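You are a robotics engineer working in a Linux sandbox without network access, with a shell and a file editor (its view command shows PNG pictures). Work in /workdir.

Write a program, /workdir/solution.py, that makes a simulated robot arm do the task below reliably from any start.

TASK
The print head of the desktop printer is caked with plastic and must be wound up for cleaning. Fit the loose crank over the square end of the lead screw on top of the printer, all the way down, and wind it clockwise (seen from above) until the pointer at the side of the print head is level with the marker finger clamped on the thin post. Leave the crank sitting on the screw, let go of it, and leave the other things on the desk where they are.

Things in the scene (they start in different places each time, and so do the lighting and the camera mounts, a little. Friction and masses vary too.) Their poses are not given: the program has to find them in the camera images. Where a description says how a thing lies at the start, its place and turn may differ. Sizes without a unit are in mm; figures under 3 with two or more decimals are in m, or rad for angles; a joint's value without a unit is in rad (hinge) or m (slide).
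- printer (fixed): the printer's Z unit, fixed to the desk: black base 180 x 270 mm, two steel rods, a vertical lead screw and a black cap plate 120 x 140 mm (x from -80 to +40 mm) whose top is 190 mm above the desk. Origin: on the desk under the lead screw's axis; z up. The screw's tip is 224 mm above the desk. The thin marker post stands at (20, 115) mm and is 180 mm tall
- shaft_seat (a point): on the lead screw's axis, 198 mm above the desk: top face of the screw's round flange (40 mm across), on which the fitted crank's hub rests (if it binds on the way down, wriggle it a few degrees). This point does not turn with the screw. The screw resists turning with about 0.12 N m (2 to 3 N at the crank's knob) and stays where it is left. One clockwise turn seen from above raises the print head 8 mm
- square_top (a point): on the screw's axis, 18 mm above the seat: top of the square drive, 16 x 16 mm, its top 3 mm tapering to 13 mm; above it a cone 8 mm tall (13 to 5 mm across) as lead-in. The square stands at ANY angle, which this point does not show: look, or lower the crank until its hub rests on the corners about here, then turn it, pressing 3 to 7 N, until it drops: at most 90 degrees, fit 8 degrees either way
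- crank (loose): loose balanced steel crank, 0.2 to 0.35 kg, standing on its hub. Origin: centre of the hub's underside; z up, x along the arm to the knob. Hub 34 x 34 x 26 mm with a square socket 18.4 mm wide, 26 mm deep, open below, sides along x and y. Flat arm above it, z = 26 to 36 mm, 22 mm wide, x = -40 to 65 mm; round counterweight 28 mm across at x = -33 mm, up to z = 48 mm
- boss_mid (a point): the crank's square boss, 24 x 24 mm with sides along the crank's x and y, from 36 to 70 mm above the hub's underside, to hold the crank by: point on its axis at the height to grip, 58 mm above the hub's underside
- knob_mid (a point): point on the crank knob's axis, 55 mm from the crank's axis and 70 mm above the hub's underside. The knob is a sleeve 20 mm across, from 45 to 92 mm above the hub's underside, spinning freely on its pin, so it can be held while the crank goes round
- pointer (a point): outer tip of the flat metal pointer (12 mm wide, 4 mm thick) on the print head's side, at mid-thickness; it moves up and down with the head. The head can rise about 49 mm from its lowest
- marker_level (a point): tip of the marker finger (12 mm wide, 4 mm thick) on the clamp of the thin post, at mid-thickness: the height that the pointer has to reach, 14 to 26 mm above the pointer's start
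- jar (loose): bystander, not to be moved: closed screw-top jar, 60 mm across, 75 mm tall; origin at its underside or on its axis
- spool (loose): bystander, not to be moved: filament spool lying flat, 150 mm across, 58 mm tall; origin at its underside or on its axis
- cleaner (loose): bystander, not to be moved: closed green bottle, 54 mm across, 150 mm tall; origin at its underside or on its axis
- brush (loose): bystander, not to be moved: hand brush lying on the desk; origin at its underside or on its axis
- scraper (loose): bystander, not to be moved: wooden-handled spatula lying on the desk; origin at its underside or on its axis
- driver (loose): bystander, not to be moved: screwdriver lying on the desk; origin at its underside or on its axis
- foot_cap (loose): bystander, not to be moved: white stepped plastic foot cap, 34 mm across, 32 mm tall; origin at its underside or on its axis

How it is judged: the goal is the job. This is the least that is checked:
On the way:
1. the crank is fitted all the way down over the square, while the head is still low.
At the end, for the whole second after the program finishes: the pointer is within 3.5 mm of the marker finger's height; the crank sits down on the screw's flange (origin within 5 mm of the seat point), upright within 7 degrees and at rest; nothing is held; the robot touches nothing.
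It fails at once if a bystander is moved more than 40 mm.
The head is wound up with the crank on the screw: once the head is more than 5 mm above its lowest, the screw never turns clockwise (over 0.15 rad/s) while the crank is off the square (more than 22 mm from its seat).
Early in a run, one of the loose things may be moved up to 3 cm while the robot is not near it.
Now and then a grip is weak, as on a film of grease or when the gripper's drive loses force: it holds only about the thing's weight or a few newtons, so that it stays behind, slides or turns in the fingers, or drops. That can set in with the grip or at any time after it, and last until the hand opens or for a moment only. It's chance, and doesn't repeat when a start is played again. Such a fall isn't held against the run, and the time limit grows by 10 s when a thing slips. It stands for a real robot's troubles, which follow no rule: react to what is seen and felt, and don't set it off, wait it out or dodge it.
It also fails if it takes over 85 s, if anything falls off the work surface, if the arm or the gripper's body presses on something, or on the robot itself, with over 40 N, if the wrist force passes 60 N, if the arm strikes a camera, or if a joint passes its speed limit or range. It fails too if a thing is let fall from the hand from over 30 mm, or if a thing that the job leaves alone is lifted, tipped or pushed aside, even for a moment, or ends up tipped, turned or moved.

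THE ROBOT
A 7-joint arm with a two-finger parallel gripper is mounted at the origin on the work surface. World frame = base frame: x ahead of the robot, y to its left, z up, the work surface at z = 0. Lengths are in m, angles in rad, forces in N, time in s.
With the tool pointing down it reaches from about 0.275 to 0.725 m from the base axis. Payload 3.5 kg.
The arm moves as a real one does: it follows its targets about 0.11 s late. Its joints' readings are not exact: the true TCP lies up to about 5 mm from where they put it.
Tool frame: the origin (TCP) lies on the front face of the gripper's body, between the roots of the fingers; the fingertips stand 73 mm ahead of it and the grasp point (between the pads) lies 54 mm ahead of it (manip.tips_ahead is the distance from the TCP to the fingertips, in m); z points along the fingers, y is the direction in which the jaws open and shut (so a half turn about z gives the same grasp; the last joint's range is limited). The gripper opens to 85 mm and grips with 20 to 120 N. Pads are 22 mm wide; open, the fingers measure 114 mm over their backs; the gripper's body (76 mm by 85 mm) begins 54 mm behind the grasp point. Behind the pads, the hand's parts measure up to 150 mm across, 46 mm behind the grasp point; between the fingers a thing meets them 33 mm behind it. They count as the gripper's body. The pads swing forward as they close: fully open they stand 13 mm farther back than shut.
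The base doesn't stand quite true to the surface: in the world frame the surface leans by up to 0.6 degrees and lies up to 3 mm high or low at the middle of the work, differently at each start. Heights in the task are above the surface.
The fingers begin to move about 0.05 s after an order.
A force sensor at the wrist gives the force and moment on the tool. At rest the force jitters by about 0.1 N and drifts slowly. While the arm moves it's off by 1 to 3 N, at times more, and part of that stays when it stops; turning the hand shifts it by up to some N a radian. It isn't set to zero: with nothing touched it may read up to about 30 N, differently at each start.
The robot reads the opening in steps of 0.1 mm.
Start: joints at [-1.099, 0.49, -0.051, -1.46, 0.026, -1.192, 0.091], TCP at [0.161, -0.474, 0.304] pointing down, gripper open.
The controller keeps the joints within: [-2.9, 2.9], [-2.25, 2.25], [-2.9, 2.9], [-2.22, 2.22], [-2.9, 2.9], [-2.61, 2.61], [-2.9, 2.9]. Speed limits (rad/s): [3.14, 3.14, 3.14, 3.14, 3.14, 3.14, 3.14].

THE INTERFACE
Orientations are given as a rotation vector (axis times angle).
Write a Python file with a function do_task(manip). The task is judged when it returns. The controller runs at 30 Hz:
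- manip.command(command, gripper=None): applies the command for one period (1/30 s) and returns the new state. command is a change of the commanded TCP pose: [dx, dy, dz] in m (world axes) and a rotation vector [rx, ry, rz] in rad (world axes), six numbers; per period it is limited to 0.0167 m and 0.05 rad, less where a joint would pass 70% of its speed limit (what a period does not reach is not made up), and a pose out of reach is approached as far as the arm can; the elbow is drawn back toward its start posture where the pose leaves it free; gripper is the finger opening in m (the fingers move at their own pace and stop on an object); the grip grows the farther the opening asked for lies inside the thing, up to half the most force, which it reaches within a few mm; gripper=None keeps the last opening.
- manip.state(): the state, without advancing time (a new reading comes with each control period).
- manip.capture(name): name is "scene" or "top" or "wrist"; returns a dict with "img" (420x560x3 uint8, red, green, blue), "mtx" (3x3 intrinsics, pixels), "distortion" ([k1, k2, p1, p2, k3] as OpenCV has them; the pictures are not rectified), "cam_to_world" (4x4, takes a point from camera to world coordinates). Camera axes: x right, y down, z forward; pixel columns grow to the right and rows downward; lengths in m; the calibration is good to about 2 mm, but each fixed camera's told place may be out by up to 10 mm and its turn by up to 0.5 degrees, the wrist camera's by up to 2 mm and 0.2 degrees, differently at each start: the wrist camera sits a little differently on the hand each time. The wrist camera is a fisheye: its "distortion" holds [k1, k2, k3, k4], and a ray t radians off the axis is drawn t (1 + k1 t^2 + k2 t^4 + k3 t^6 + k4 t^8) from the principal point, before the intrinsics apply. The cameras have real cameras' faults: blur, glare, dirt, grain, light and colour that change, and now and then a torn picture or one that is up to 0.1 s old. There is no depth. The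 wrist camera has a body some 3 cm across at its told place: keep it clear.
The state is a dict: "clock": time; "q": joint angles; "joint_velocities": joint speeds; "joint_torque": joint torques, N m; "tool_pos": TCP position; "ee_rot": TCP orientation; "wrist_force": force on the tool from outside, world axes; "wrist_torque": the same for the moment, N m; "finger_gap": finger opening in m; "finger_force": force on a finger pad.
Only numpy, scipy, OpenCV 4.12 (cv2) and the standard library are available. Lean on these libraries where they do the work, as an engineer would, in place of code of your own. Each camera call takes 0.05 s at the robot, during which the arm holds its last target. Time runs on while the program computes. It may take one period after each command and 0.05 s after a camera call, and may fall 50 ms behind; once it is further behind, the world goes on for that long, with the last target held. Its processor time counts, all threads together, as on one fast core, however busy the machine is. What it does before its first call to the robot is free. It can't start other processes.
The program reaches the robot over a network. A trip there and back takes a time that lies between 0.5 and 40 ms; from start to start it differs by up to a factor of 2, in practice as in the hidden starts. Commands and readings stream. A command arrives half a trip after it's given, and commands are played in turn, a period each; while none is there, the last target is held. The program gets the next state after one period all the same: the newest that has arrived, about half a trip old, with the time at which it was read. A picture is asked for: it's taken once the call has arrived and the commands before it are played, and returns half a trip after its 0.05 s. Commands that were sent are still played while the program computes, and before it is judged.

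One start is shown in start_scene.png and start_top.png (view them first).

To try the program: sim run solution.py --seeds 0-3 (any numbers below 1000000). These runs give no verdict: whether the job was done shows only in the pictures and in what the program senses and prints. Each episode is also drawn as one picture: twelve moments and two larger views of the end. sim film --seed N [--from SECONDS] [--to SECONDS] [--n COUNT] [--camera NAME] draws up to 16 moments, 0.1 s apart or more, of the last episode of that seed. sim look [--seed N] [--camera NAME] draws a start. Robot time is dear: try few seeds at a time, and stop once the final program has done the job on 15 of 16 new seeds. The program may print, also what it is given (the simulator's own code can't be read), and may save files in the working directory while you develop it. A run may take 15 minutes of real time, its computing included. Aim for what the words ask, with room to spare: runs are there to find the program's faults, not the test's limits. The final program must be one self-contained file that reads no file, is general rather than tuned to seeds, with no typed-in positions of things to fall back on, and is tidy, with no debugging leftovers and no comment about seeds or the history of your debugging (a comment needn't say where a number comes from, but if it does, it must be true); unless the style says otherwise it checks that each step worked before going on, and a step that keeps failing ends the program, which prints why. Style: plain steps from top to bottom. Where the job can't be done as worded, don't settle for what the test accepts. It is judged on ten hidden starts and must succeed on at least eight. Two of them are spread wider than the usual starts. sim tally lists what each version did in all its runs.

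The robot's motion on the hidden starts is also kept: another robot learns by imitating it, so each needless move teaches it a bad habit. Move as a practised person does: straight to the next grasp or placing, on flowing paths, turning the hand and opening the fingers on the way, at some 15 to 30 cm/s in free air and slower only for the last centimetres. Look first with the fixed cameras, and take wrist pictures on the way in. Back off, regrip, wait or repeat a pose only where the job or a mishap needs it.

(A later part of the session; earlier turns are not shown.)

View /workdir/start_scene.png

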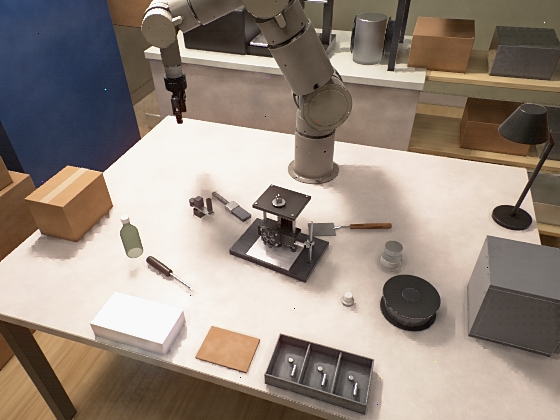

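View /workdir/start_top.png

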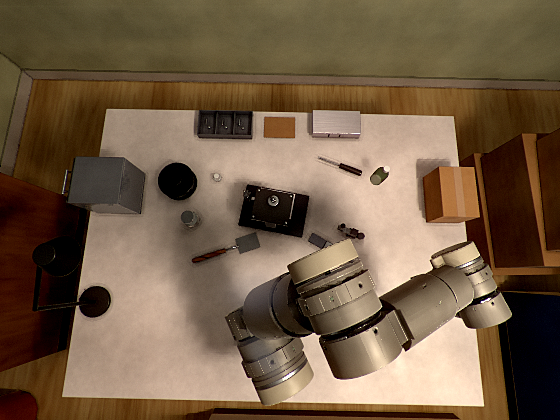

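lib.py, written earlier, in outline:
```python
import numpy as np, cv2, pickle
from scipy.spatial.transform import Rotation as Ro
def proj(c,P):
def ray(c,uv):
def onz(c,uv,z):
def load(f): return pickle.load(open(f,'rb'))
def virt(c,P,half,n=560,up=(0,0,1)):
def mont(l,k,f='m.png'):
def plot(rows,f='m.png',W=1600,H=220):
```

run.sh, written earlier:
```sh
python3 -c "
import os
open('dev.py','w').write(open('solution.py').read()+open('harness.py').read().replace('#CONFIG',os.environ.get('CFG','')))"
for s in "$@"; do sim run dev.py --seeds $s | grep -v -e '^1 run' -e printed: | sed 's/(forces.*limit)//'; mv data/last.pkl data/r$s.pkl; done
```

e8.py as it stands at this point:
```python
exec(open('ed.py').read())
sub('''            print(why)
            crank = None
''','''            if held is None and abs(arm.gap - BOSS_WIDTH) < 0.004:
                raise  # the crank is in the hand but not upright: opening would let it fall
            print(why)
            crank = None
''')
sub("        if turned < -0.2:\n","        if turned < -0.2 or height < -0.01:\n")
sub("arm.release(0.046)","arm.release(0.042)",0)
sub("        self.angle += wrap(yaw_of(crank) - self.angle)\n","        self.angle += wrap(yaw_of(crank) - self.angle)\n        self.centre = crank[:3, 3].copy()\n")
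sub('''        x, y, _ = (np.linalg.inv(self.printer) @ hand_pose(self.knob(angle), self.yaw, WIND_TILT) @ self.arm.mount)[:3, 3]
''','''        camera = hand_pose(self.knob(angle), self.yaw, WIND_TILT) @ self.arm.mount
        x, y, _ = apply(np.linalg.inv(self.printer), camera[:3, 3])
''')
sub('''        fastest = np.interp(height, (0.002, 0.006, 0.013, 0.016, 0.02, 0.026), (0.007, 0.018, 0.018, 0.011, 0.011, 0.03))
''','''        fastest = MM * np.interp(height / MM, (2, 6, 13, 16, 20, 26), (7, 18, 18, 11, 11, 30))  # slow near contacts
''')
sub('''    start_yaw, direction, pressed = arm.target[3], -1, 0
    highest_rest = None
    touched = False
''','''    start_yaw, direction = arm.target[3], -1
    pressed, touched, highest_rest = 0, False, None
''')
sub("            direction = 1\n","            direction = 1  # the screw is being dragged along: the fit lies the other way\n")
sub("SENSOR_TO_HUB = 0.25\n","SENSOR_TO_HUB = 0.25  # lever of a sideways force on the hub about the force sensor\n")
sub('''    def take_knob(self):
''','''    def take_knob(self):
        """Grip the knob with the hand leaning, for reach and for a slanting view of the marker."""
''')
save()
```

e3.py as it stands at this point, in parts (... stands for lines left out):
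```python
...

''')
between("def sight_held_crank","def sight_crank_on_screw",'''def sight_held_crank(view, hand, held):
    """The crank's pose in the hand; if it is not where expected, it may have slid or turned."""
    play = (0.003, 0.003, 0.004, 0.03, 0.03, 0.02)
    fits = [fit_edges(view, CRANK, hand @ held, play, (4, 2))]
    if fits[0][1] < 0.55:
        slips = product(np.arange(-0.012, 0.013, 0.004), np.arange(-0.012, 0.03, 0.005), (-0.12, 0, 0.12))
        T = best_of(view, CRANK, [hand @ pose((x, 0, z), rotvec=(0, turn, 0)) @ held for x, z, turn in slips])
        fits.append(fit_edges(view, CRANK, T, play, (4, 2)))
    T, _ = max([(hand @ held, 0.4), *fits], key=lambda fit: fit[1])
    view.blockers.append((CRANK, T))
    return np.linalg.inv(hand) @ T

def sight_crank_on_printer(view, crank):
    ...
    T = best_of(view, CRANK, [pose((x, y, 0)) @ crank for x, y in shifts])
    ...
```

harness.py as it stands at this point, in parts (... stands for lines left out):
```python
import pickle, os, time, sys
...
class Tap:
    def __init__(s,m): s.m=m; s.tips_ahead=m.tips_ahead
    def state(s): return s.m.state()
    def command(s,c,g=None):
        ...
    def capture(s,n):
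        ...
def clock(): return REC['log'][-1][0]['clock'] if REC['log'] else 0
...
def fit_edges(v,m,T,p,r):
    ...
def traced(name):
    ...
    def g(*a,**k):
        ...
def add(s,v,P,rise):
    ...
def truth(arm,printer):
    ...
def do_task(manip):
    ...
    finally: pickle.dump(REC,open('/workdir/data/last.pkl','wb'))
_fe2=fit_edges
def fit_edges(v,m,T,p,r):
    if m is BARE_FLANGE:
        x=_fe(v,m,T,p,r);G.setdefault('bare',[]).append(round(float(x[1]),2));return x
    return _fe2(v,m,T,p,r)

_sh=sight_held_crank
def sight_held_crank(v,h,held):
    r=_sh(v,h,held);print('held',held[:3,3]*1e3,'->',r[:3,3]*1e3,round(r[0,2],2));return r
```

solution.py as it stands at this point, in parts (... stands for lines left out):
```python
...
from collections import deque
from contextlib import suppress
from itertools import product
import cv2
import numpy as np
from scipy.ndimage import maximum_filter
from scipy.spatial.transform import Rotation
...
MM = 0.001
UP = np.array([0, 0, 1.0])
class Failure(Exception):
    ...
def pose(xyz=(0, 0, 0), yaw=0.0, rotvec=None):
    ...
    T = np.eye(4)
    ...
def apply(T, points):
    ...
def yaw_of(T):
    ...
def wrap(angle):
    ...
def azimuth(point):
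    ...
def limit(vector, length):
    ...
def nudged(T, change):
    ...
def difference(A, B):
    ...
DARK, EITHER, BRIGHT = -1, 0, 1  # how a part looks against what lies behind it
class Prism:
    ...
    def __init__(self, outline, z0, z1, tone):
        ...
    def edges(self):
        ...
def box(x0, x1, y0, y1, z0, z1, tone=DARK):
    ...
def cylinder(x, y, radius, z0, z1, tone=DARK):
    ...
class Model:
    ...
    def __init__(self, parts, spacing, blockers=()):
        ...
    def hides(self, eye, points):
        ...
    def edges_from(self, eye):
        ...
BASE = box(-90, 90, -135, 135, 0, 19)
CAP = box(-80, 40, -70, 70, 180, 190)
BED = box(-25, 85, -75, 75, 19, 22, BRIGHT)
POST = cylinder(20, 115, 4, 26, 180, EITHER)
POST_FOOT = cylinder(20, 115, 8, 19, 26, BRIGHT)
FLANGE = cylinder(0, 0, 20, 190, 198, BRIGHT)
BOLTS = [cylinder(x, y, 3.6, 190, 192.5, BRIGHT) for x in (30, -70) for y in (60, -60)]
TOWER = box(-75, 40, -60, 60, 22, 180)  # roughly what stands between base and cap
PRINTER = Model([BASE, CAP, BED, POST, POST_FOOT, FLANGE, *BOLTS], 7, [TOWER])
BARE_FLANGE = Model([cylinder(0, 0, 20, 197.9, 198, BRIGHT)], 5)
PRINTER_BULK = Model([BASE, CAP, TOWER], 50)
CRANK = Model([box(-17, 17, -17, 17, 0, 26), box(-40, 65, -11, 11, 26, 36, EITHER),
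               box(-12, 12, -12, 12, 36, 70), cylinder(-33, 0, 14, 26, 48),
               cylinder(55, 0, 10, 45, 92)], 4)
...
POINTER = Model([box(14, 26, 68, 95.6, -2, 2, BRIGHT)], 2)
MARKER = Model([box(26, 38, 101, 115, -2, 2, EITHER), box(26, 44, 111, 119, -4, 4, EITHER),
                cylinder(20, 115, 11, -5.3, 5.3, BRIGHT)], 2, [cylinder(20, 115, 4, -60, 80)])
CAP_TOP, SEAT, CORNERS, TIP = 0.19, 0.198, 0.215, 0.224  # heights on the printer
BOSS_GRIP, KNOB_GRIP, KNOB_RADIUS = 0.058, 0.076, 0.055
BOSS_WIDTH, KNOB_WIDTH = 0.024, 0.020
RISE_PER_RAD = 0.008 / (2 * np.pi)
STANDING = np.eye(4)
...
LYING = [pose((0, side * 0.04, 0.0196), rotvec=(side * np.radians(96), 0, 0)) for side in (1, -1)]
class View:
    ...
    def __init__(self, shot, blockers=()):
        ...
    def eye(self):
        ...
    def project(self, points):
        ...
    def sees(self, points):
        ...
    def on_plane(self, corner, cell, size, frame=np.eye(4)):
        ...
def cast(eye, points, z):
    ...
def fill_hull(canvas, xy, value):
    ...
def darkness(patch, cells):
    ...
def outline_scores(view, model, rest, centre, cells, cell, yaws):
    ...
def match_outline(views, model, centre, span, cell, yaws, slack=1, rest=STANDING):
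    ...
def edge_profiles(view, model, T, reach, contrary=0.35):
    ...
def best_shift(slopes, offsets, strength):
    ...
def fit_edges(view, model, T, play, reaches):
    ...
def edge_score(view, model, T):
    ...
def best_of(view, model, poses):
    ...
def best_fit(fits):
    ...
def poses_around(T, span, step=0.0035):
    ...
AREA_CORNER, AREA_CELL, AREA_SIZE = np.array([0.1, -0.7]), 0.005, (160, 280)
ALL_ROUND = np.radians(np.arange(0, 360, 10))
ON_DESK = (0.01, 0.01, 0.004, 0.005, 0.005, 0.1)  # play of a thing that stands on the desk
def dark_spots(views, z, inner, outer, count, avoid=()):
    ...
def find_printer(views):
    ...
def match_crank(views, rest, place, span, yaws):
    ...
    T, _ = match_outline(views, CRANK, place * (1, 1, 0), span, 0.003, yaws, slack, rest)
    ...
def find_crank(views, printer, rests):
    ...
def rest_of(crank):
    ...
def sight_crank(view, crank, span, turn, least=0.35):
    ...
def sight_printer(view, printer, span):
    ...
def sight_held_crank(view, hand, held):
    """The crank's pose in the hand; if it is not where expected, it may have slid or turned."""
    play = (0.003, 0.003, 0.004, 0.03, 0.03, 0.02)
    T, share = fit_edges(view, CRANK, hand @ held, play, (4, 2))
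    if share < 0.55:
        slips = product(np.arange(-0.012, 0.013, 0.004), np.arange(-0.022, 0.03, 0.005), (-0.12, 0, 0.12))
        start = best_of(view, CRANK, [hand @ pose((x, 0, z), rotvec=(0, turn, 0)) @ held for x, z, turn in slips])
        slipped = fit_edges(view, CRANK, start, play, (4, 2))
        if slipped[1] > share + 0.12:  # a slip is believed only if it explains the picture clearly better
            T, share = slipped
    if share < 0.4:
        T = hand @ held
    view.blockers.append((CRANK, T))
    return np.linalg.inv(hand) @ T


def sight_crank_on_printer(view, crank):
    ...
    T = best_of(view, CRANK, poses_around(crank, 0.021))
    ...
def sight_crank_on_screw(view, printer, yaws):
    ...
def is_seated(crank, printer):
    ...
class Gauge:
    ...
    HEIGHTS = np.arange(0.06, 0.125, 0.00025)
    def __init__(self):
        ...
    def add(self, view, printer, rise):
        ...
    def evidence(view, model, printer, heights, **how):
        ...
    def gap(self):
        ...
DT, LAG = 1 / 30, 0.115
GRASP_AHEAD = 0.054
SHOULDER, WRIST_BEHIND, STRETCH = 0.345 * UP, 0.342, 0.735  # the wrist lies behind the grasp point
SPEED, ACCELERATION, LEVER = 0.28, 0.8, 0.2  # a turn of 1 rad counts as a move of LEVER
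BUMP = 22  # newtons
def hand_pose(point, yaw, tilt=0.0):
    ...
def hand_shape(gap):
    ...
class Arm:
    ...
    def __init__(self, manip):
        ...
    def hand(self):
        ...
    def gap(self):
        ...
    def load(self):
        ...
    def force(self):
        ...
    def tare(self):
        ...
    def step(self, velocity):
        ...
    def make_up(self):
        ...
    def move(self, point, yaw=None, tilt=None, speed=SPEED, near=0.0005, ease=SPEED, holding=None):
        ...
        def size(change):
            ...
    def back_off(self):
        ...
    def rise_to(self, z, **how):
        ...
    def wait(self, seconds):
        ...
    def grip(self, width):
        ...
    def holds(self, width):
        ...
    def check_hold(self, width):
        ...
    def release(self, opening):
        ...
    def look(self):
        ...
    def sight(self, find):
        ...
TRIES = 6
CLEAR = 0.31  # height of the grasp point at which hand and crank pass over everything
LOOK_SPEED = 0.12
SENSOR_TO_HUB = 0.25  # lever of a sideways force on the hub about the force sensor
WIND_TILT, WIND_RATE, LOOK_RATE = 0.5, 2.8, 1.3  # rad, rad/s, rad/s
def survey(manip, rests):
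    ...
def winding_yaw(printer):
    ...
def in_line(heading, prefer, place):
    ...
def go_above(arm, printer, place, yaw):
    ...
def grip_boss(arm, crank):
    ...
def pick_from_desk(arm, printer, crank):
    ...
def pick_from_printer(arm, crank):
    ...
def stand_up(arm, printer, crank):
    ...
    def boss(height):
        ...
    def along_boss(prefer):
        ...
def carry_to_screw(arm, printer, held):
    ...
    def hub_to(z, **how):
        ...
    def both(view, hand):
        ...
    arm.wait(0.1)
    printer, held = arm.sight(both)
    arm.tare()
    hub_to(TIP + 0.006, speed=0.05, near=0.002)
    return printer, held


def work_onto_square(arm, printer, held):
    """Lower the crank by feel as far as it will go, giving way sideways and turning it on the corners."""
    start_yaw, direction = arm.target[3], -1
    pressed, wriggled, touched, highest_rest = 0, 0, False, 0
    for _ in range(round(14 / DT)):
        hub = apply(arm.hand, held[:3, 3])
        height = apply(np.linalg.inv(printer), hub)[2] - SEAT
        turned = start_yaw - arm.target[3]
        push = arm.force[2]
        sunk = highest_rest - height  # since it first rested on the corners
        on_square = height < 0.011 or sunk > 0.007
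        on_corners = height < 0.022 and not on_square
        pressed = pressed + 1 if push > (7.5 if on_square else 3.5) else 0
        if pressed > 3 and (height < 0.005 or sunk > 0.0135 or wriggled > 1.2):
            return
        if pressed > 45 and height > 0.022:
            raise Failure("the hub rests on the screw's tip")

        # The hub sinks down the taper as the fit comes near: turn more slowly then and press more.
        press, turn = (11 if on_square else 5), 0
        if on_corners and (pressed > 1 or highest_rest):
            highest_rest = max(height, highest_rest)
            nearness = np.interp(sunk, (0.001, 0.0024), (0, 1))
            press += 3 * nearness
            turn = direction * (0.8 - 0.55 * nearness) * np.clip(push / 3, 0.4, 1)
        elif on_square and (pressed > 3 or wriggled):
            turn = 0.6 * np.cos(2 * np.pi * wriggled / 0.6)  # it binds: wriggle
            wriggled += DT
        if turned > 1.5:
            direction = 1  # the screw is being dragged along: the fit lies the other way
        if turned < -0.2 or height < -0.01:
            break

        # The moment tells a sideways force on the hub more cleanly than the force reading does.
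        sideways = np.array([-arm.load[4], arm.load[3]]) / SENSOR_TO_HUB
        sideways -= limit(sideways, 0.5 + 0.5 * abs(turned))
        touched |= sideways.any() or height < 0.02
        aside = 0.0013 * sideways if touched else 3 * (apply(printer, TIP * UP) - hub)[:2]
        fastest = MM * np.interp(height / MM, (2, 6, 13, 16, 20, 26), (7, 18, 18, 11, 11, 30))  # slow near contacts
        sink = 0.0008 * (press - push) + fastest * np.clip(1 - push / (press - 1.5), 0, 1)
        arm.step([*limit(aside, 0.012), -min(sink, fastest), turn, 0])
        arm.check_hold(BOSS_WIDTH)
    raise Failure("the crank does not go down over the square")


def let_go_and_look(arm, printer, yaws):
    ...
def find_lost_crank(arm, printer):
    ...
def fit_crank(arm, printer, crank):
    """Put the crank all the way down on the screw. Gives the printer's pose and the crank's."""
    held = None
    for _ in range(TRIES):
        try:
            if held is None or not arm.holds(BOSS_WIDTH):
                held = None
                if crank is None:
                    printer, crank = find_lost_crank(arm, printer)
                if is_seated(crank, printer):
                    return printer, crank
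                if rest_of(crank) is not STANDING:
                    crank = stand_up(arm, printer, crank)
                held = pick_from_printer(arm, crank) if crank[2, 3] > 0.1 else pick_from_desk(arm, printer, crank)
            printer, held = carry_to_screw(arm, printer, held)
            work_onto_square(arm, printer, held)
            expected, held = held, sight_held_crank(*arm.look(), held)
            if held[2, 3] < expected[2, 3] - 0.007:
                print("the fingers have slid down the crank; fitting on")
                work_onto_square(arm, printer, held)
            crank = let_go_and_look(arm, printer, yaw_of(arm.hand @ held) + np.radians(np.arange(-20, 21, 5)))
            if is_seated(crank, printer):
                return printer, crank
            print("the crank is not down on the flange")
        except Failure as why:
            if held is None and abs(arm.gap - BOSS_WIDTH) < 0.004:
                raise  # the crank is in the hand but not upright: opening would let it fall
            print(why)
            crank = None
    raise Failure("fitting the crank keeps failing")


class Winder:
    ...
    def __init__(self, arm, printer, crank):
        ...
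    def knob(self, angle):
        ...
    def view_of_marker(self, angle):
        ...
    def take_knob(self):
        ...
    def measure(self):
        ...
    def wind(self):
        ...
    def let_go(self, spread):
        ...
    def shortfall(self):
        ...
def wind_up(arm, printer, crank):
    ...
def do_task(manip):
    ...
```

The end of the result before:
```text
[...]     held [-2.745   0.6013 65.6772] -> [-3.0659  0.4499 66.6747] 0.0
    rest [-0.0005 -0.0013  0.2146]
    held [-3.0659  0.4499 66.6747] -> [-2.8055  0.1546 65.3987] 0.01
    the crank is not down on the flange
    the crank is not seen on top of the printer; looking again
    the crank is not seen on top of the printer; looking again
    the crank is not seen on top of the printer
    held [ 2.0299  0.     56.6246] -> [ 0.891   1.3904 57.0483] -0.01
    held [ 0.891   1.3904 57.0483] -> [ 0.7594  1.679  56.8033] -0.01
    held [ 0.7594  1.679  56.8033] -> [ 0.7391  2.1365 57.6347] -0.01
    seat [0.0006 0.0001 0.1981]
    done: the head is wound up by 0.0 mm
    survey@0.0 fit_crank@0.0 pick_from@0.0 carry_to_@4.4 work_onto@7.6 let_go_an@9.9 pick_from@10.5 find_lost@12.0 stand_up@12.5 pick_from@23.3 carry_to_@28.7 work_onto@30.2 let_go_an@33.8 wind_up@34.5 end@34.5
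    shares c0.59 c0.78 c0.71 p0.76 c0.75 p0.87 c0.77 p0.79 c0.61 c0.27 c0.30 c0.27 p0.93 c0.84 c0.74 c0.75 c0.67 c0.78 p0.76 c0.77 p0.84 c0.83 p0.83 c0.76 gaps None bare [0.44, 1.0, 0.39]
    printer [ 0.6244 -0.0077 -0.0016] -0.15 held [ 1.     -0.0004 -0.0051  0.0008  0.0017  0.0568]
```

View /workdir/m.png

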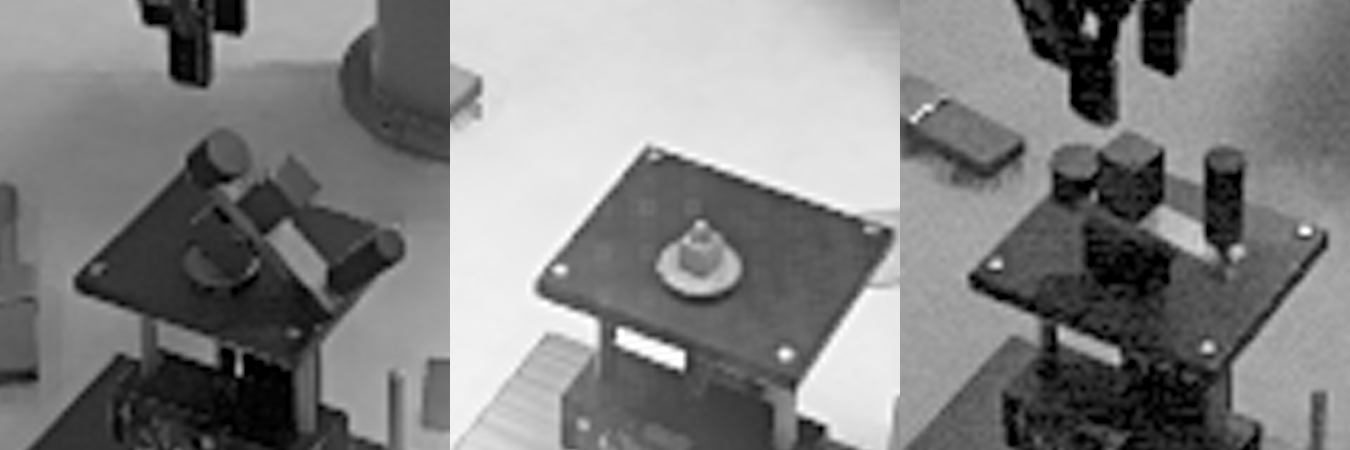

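```bash
cd /workdir && cat > t9.py <<'E'
from lib import *
from solution import *
H=lambda s:pose(s['tool_pos'],rotvec=s['ee_rot'])@pose([0,0,.054])
ims=[];P=[]
for s in (1,2):
    d=load(f'data/f{s}.pkl');M=d['marks'];nm=[m[0] for m in M];i=nm.index('work_onto_square')
    mount=np.linalg.inv(H(d['log'][0][0]))@d['caps'][0]['cam_to_world']
    k0=max(x[0] for x in d['fits'] if d['caps'][x[0]]['clock']<M[i][1])
    T0=max((x for x in d['fits'] if x[0]==k0 and x[1]=='crank'),key=lambda x:x[3])[2];h0=d['caps'][k0]['cam_to_world']@np.linalg.inv(mount);held=np.linalg.inv(h0)@T0
    c=d['caps'][k0+1];h=c['cam_to_world']@np.linalg.inv(mount);v=View(c,[(hand_shape(.024),h)])
    ims+=[overlay(d['caps'][k0],[(CRANK,T0)],apply(T0,[0,0,.04]),95,450),overlay(c,[(CRANK,h@held)],apply(h@held,[0,0,.04]),95,450)]
    print([(round(x[3],2)) for x in d['fits'] if x[0]==k0+1])
    for z in np.arange(-.024,.001,.003):
        T,q=fit_edges(v,CRANK,h@pose([0,0,z])@held,(.003,.003,.001,.03,.03,.02),(4,2));print(f'{z*1e3:.0f}:{q:.2f}/{edge_score(v,CRANK,T):.2f}',end=' ')
    print()
    L=d['log'][M[i][2]:M[i+1][2]];g=lambda k:np.array([l[0][k] for l in L]);t=g('clock')
    z=g('tool_pos')[:,2];z=(z-z[-1])*1e3;yaw=np.unwrap([yaw_of(pose(rotvec=r)) for r in g('ee_rot')]);F=g('wrist_force')-g('wrist_force')[0]
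    P.append((f'{s} z,Fz,turn*10,ff,gap',t,np.c_[z,F[:,2],(yaw[0]-yaw)*10,g('finger_force')/2,g('finger_gap')*1e3]))
mont(ims,4);plot(P,'m2.png',1500,300)
E
python3 t9.py
```

View /workdir/m.png

View /workdir/m2.png

```text
[np.float64(0.38), np.float64(0.49)]
-24:0.45/0.48 -21:0.46/0.50 -18:0.43/0.51 -15:0.43/0.52 -12:0.39/0.52 -9:0.43/0.50 -6:0.44/0.51 -3:0.45/0.50 -0:0.43/0.50 
[np.float64(0.43), np.float64(0.54)]
-24:0.49/0.56 -21:0.46/0.53 -18:0.49/0.54 -15:0.42/0.56 -12:0.44/0.60 -9:0.40/0.55 -6:0.43/0.59 -3:0.42/0.56 -0:0.41/0.56
```

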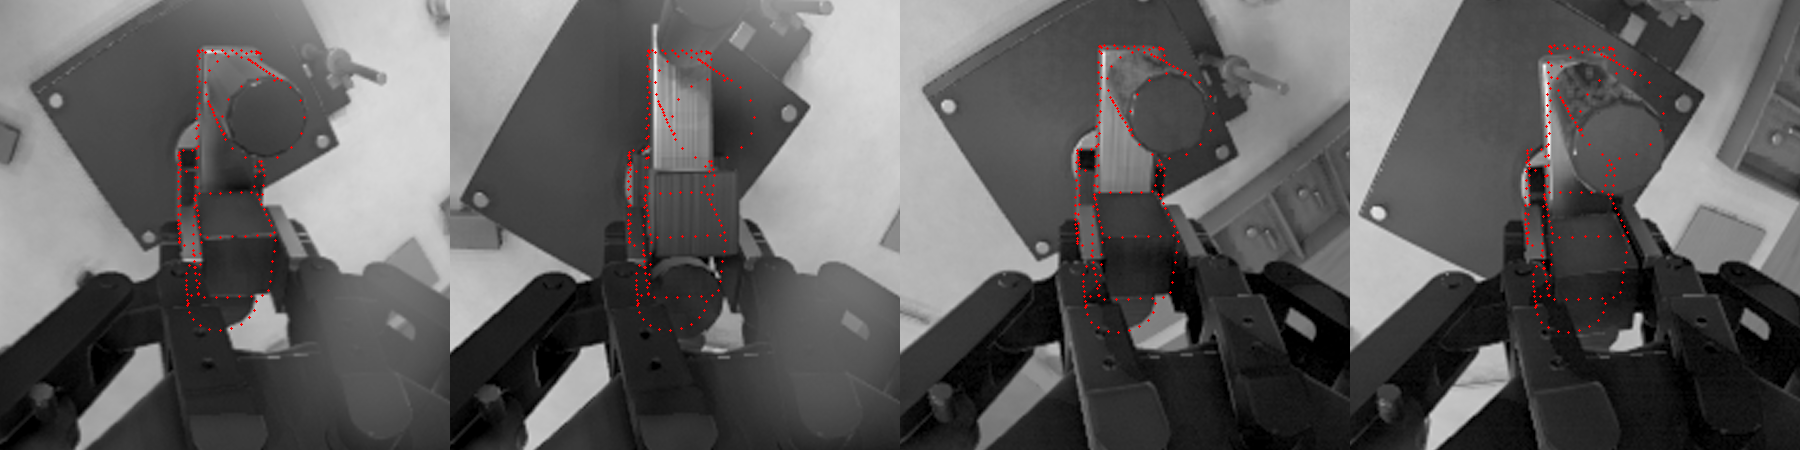

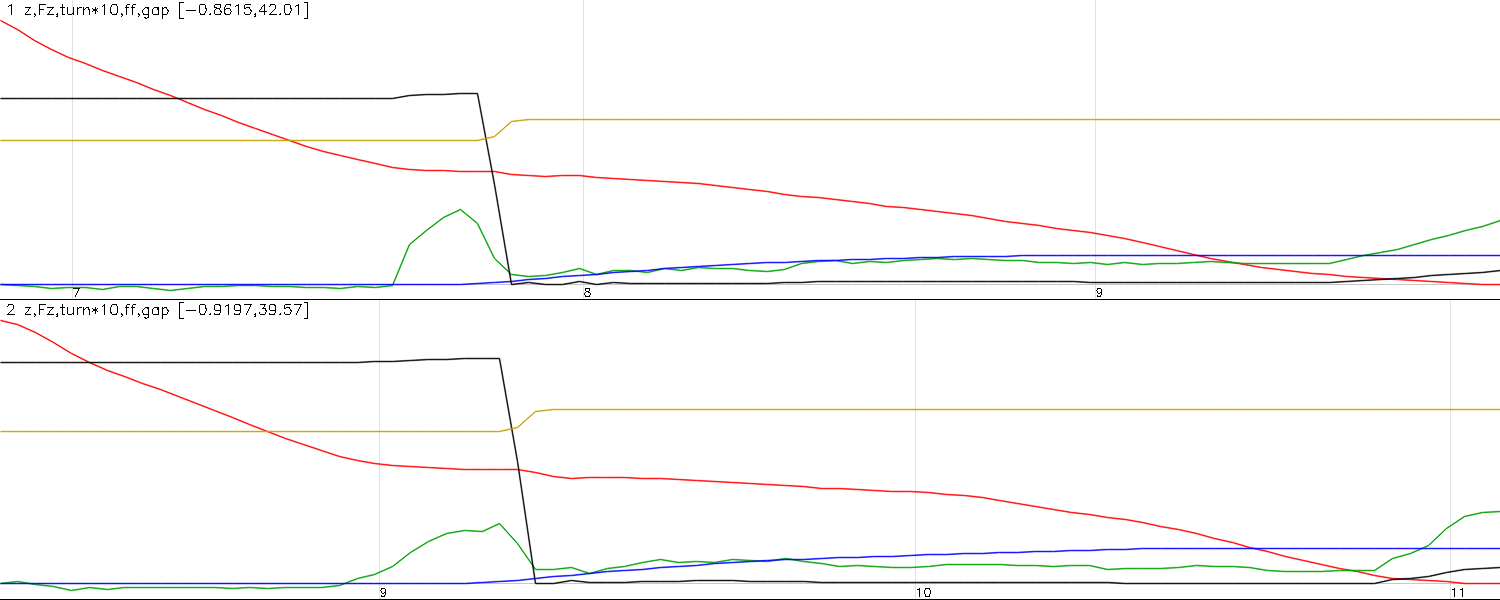

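```bash
cd /workdir && cp keep/*.pkl data/; cat > weak.sh <<'E'
CFG="
TRUTH=False
def FAULT(s,g):
    if g is not None and g>.03:
        if 't0' in G: G['over']=1
        return g
    if G.get('step')=='$2' and 't0' not in G: G['t0']=G['t']+$3; G['o']=s['finger_gap']-.0005
    if 't0' in G and G['t0']<s['clock'] and 'over' not in G:
        G['o']+=np.clip(s['finger_force']-$4,-3,6)*1e-5; return G['o']
    return g
def wind_up(a,p,c): print('seat',(np.linalg.inv(p)@c)[:3,3]);return 0
" bash run.sh $1 | grep -v drawn
E
bash weak.sh 300 work_onto_square 0.0 2.5; mv data/r300.pkl data/f1.pkl;  bash weak.sh 109 work_onto_square 0.0 2.5; mv data/r109.pkl data/f2.pkl; python3 t9.py
cat > t10.py <<'E'
from lib import *
import glob
o=[]
for f in sorted(glob.glob('data/r*.pkl'))+['data/f1.pkl','data/f2.pkl']:
    d=load(f);M=d.get('marks',[]);nm=[m[0] for m in M]
    if 'work_onto_square' not in nm: continue
    i=nm.index('work_onto_square')
    if i+1>=len(M) or nm[i+1]!='let_go_and_look':continue
    L=d['log'][M[i][2]:M[i+1][2]];z=np.array([l[0]['tool_pos'][2] for l in L]);z-=z[-1];F=np.array([l[0]['wrist_force'][2] for l in d['log']])
    F=F[M[i][2]:M[i+1][2]]-F[M[i][2]-12:M[i][2]-7].mean();m=(z>.003)&(z<.011)
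    o.append(f'{f[5:-4]}:{F[m].min():.1f}')
print(*o)
E
python3 t10.py
```

View /workdir/m2.png

View /workdir/m.png

```text
seed 300: ran (47.13 s, 2.42 s of it while the program computed)
  peaks : {'wrist_N': 29.35, 'joint_speed': 0.42}
    held [-4.2485  0.     65.0913] -> [-3.513   1.5678 65.5549] 0.01
    held [-3.513   1.5678 65.5549] -> [-4.1018  1.7352 65.832 ] 0.02
    the crank does not go down over the square
    held [-4.1018  1.7352 65.832 ] -> [-4.1018  1.7352 65.832 ] 0.02
    held [-4.1018  1.7352 65.832 ] -> [-4.1018  1.7352 65.832 ] 0.02
    the hub rests on the screw's tip
    held [-4.1018  1.7352 65.832 ] -> [-4.1018  1.7352 65.832 ] 0.02
    held [-4.1018  1.7352 65.832 ] -> [-4.1018  1.7352 65.832 ] 0.02
    the hub rests on the screw's tip
    held [-4.1018  1.7352 65.832 ] -> [-4.1018  1.7352 65.832 ] 0.02
    held [-4.1018  1.7352 65.832 ] -> [-4.1018  1.7352 65.832 ] 0.02
    the hub rests on the screw's tip
    held [-4.1018  1.7352 65.832 ] -> [-4.1018  1.7352 65.832 ] 0.02
    held [-4.1018  1.7352 65.832 ] -> [-4.1018  1.7352 65.832 ] 0.02
    the hub rests on the screw's tip
    held [-4.1018  1.7352 65.832 ] -> [-4.1018  1.7352 65.832 ] 0.02
    held [-4.1018  1.7352 65.832 ] -> [-4.1018  1.7352 65.832 ] 0.02
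    the hub rests on the screw's tip
    stopped: fitting the crank keeps failing
    survey@0.0 fit_crank@0.0 pick_from@0.0 carry_to_@3.3 work_onto@6.8 carry_to_@12.1 work_onto@14.6 carry_to_@18.5 work_onto@19.8 carry_to_@33.0 work_onto@34.4 carry_to_@39.2 work_onto@40.5 carry_to_@42.4 work_onto@43.7 end@45.7
    shares c0.56 c0.75 c0.69 p0.71 c0.73 p0.77 c0.18 p0.62 c0.25 p0.72 c0.25 p0.72 c0.23 p0.70 c0.25 p0.73 c0.19 p0.70 c0.22 p0.72 c0.20 p0.71 c0.20 p0.72 c0.21 p0.71 gaps None bare None
seed 109: ran (18.41 s, 0.9 s of it while the program computed)
  peaks : {'wrist_N': 8.68, 'joint_speed': 0.43}
    the crank slipped out of the fingers
    held [-0.9919  0.     60.8692] -> [-1.3001  2.1569 61.7029] 0.01
    held [-1.3001  2.1569 61.7029] -> [-1.6766  2.4604 59.7699] 0.0
    held [-1.6766  2.4604 59.7699] -> [-0.5938  3.1116 61.7215] 0.01
    seat [-0.0001 -0.0011  0.1981]
    done: the head is wound up by 0.0 mm
    survey@0.0 fit_crank@0.0 pick_from@0.0 carry_to_@5.3 find_lost@5.7 pick_from@6.8 carry_to_@9.0 work_onto@12.0 let_go_an@16.2 wind_up@16.9 end@16.9
    shares c0.41 c0.69 c0.56 c0.86 c0.73 c0.58 p0.66 c0.67 p0.90 c0.65 p0.83 c0.70 gaps None bare [0.33]
    printer [0.6283 0.1161 0.002 ] -0.15 held [ 1.      0.0025  0.0031 -0.0017  0.0025  0.0598]
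[np.float64(0.15), np.float64(0.18), np.float64(0.62), np.float64(0.62)]
-24:0.20/0.26 -21:0.18/0.27 -18:0.14/0.27 -15:0.13/0.26 -12:0.12/0.26 -9:0.16/0.26 -6:0.14/0.29 -3:0.16/0.29 -0:0.13/0.29 
[np.float64(0.65)]
-24:0.46/0.45 -21:0.50/0.47 -18:0.46/0.46 -15:0.54/0.47 -12:0.55/0.51 -9:0.55/0.52 -6:0.57/0.54 -3:0.60/0.56 -0:0.63/0.60 
r0:0.4 r10:0.2 r100:0.3 r101:-0.1 r102:3.4 r103:0.5 r104:0.5 r105:0.8 r106:0.5 r107:0.2 r108:0.9 r11:0.8 r110:0.1 r111:0.7 r112:1.0 r113:-0.3 r114:0.9 r115:-0.2 r12:-0.1 r13:-0.0 r15:1.1 r2:0.6 r206:0.3 r3:0.5 r302:0.5 r305:0.4 r306:-0.3 r4:-0.4 r6:3.3 r7:0.4 r8:0.4 f2:3.8
```

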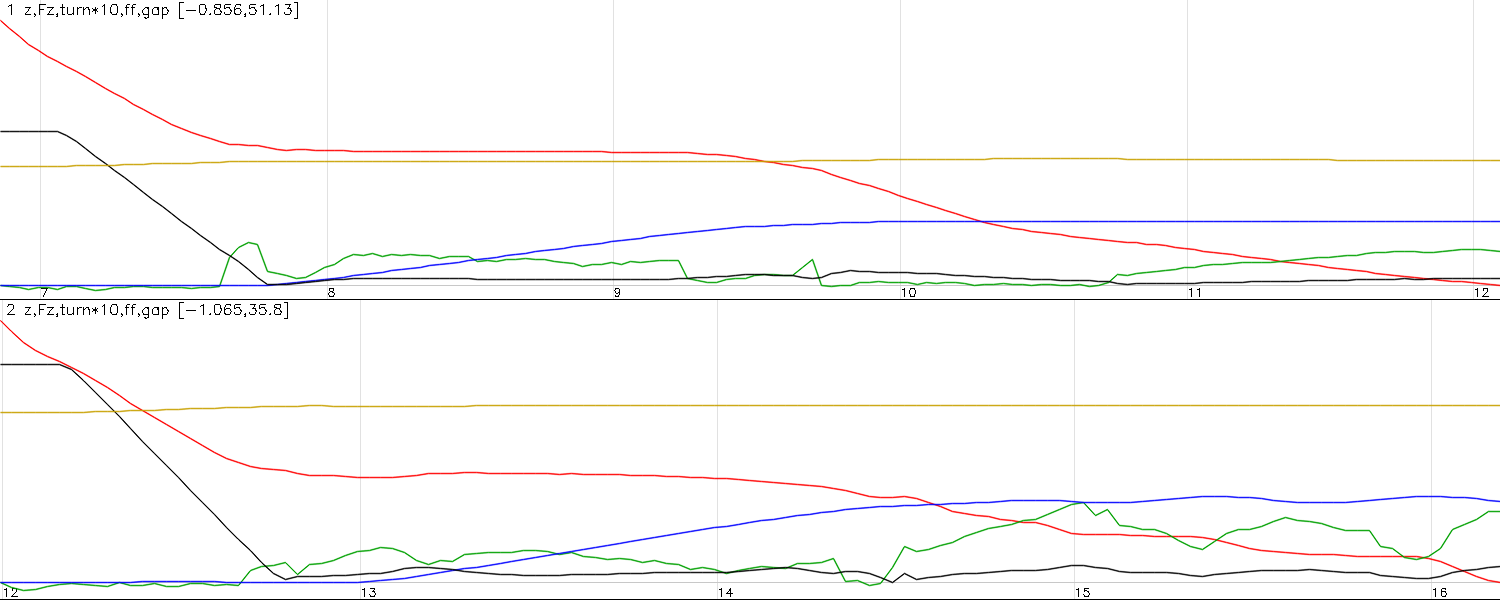

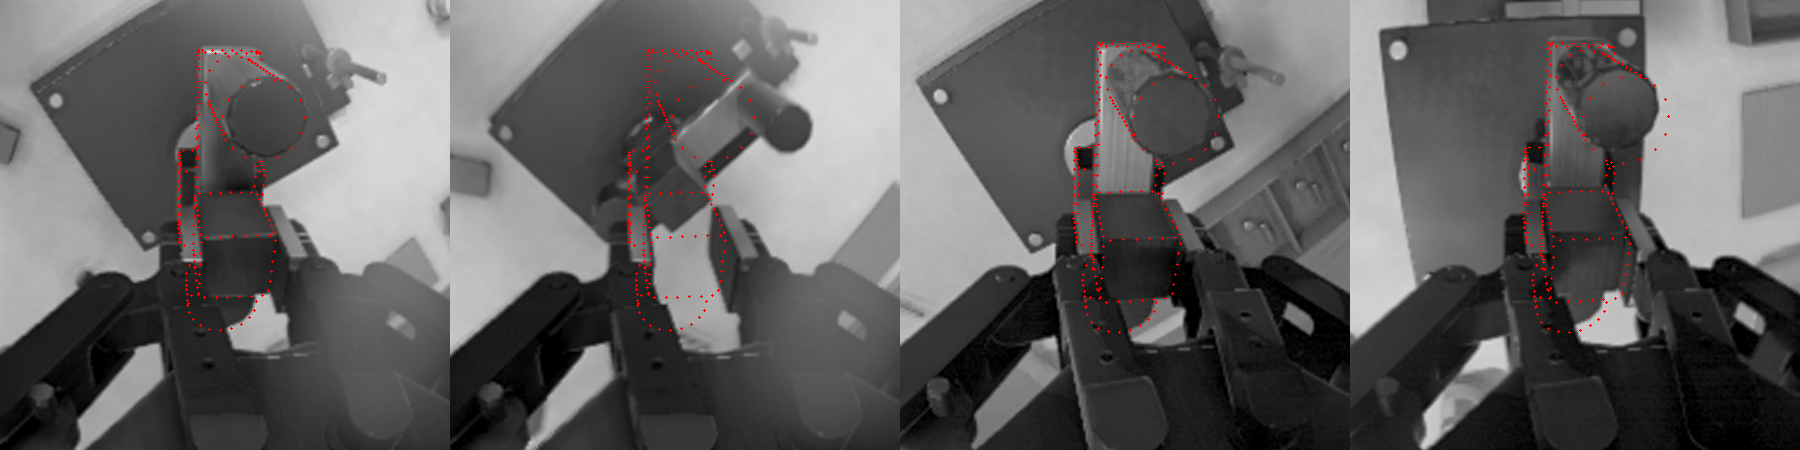

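```bash
cd /workdir && python3 - <<'E'
s=open('solution.py').read()
def sub(a,b):
    global s
    assert s.count(a)==1,a
    s=s.replace(a,b)
sub(''' or wriggled > 1.2):
            return
''',''' or wriggled > 1.2):
            return
        if height < -0.007:
            return  # it can be no lower: the fingers are sliding down it
''')
sub("if turned < -0.2 or height < -0.01:","if turned < -0.2:")
open('solution.py','w').write(s)
E
i=0; for t in "300 2.5" "300 1.0" "206 1.0" "112 0.6"; do set -- $t; i=$((i+1)); bash weak.sh $1 work_onto_square 0.1 $2; mv data/r$1.pkl data/f$i.pkl; done
python3 -c "
from lib import *
ims=[]
for s,p in((1,[.495,-.02,.22]),(2,[.495,-.02,.22]),(3,[.62,-.008,.22]),(4,[.527,.019,.22])):
    d=load(f'data/f{s}.pkl');ims.append(overlay(d['end'][0],[],np.array(p),40,450))
mont(ims,4)"
```

View /workdir/m.png

```text
seed 300: ran (11.92 s, 0.47 s of it while the program computed)
  peaks : {'wrist_N': 9.0, 'joint_speed': 0.4}
    held [-4.3037  0.     64.9976] -> [-2.4106  1.6469 65.5331] 0.01
    held [-2.4106  1.6469 65.5331] -> [-2.3235  1.7756 65.6084] 0.01
    held [-2.3235  1.7756 65.6084] -> [-1.057   2.1812 68.3565] 0.01
    seat [ 0.0007 -0.0008  0.1982]
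    done: the head is wound up by 0.0 mm
    survey@0.0 fit_crank@0.0 pick_from@0.0 carry_to_@3.3 work_onto@6.8 let_go_an@9.8 wind_up@10.4 end@10.4
    shares c0.50 c0.73 c0.72 p0.71 c0.77 p0.81 c0.78 p0.74 c0.68 gaps None bare [0.49]
    printer [ 0.5    -0.0154  0.0003] -0.21 held [ 0.9999 -0.0073  0.0073 -0.0023  0.0018  0.0656]
seed 300: ran (13.33 s, 0.48 s of it while the program computed)
  peaks : {'wrist_N': 9.0, 'joint_speed': 0.4}
    held [-4.3037  0.     64.9976] -> [-2.4106  1.6469 65.5331] 0.01
    held [-2.4106  1.6469 65.5331] -> [-2.3235  1.7756 65.6084] 0.01
    held [-2.3235  1.7756 65.6084] -> [-3.8281  2.7286 63.123 ] 0.0
    seat [ 0.0002 -0.0008  0.1982]
    done: the head is wound up by 0.0 mm
    survey@0.0 fit_crank@0.0 pick_from@0.0 carry_to_@3.3 work_onto@6.8 let_go_an@11.1 wind_up@11.8 end@11.8
    shares c0.50 c0.73 c0.72 p0.71 c0.77 p0.81 c0.62 p0.74 c0.63 gaps None bare [0.36]
    printer [ 0.5    -0.0154  0.0003] -0.21 held [ 0.9999 -0.0073  0.0073 -0.0023  0.0018  0.0656]
seed 206: ran (14.41 s, 0.8 s of it while the program computed)
  peaks : {'wrist_N': 9.01, 'joint_speed': 0.38}
    held [-4.2527  0.     65.6921] -> [-3.1352  0.6442 66.2982] 0.01
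    held [-3.1352  0.6442 66.2982] -> [-3.1569  0.4376 66.7293] 0.01
    held [-3.1569  0.4376 66.7293] -> [-4.5708  1.5698 64.649 ] 0.0
    seat [ 0.0003 -0.0002  0.198 ]
    done: the head is wound up by 0.0 mm
    survey@0.0 fit_crank@0.0 pick_from@0.0 carry_to_@4.4 work_onto@7.7 let_go_an@12.2 wind_up@12.8 end@12.8
    shares c0.60 c0.85 c0.74 p0.78 c0.77 p0.85 c0.75 p0.87 c0.72 gaps None bare [0.47]
    printer [ 0.6242 -0.0073 -0.001 ] -0.15 held [ 1.      0.0004  0.0072 -0.0032  0.0004  0.0667]
seed 112: ran (14.0 s, 0.68 s of it while the program computed)
  peaks : {'wrist_N': 10.79, 'joint_speed': 0.23}
    held [ 0.4431  0.     61.7473] -> [-0.8006  1.6144 64.8406] 0.01
    held [-0.8006  1.6144 64.8406] -> [-0.7593  1.4697 65.171 ] 0.01
    held [-0.7593  1.4697 65.171 ] -> [-1.803   3.547  65.6381] 0.02
    seat [-0.0004  0.0012  0.198 ]
    done: the head is wound up by 0.0 mm
    survey@0.0 fit_crank@0.0 pick_from@0.0 carry_to_@5.8 work_onto@8.9 let_go_an@11.6 wind_up@12.4 end@12.4
    shares c0.60 c0.75 c0.75 p0.78 c0.72 p0.80 c0.51 p0.70 c0.34 gaps None bare [0.39]
    printer [ 0.5298  0.0235 -0.0025] -0.39 held [ 0.9999  0.0038  0.0136 -0.0008  0.0015  0.0652]
```

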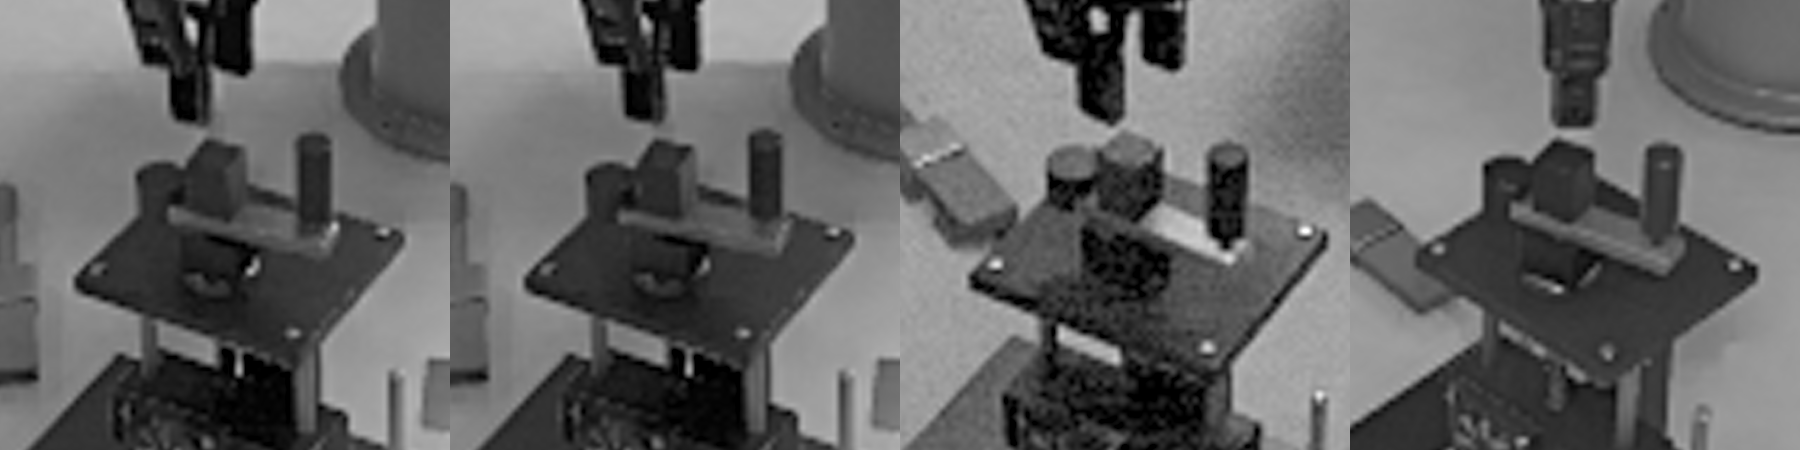

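```bash
cd /workdir && python3 - <<'E'
s=open('solution.py').read()
def sub(a,b):
    global s
    assert s.count(a)==1,a
    s=s.replace(a,b)
a=s.index("            expected, held = held, sight_held_crank");b=s.index("            crank = let_go_and_look(arm, printer, yaw_of(arm.hand @ held)")
s=s[:a]+s[b:]
sub("np.arange(-0.022, 0.03, 0.005)","np.arange(-0.012, 0.03, 0.005)")
open('solution.py','w').write(s)
h=open('harness.py').read();open('harness.py','w').write(h[:h.index('_sh=sight_held_crank')])
E
unset EXTRA; awk 'length>120' solution.py; md5sum solution.py; sim run solution.py --seeds 400-407 | grep -v -e printed: | sed 's/(forces.*limit)//'
```

```text
a3e6c16dbe946bdda31b61e6aa4c988d  solution.py
seed 400: ran (20.47 s, 0.38 s of it while the program computed)
  peaks : {'wrist_N': 17.9, 'joint_speed': 0.52}
    done: the head is wound up by 19.5 mm
seed 401: ran (25.02 s, 0.42 s of it while the program computed)
  peaks : {'wrist_N': 19.4, 'joint_speed': 0.37}
    done: the head is wound up by 23.3 mm
seed 402: ran (22.94 s, 0.41 s of it while the program computed)
  peaks : {'wrist_N': 11.97, 'joint_speed': 0.34}
    done: the head is wound up by 17.5 mm
seed 403: ran (24.84 s, 0.42 s of it while the program computed)
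  peaks : {'wrist_N': 12.2, 'joint_speed': 0.45}
    done: the head is wound up by 22.8 mm
seed 404: ran (23.67 s, 0.75 s of it while the program computed)
  peaks : {'wrist_N': 13.2, 'joint_speed': 0.45}
    the crank slipped out of the fingers
    done: the head is wound up by 16.0 mm
seed 405: ran (27.13 s, 6.97 s of it while the program computed)
  peaks : {'wrist_N': 2.38, 'joint_speed': 0.25}
    the wrist camera does not see the crank where expected; looking again
    the wrist camera does not see the crank where expected; looking again
    the fingers closed to 10 mm, not 24 mm
    the fingers closed to 10 mm, not 24 mm
    the wrist camera does not see the crank where expected; looking again
    the wrist camera does not see the crank where expected; looking again
    the wrist camera does not see the crank where expected
    the wrist camera does not see the crank where expected; looking again
    the wrist camera does not see the crank where expected; looking again
    the wrist camera does not see the crank where expected
    the wrist camera does not see the crank where expected; looking again
    the wrist camera does not see the crank where expected; looking again
    the wrist camera does not see the crank where expected
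    the wrist camera does not see the crank where expected; looking again
    the wrist camera does not see the crank where expected; looking again
    the wrist camera does not see the crank where expected
    stopped: fitting the crank keeps failing
seed 406: stopped at 5.68 s: the force at the wrist passed 60 N (5.68 s, 1.47 s of it while the program computed)
  peaks : {'wrist_N': 63.37, 'joint_speed': 0.28}
    the crank is not found by the fixed cameras
    the crank is not found by the fixed cameras
    the crank is not found by the fixed cameras
seed 407: ran (23.55 s, 0.44 s of it while the program computed)
  peaks : {'wrist_N': 14.98, 'joint_speed': 0.61}
    done: the head is wound up by 21.0 mm
seed 400 drawn, picture: /workdir/pics/film_123_400.png
seed 401 drawn, picture: /workdir/pics/film_123_401.png
seed 402 drawn, picture: /workdir/pics/film_123_402.png
seed 403 drawn, picture: /workdir/pics/film_123_403.png
seed 404 drawn, picture: /workdir/pics/film_123_404.png
seed 405 drawn, picture: /workdir/pics/film_123_405.png
seed 406 drawn, picture: /workdir/pics/film_123_406.png
seed 407 drawn, picture: /workdir/pics/film_123_407.png
8 run
```

View /workdir/pics/film_123_405.png

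View /workdir/pics/film_123_406.png

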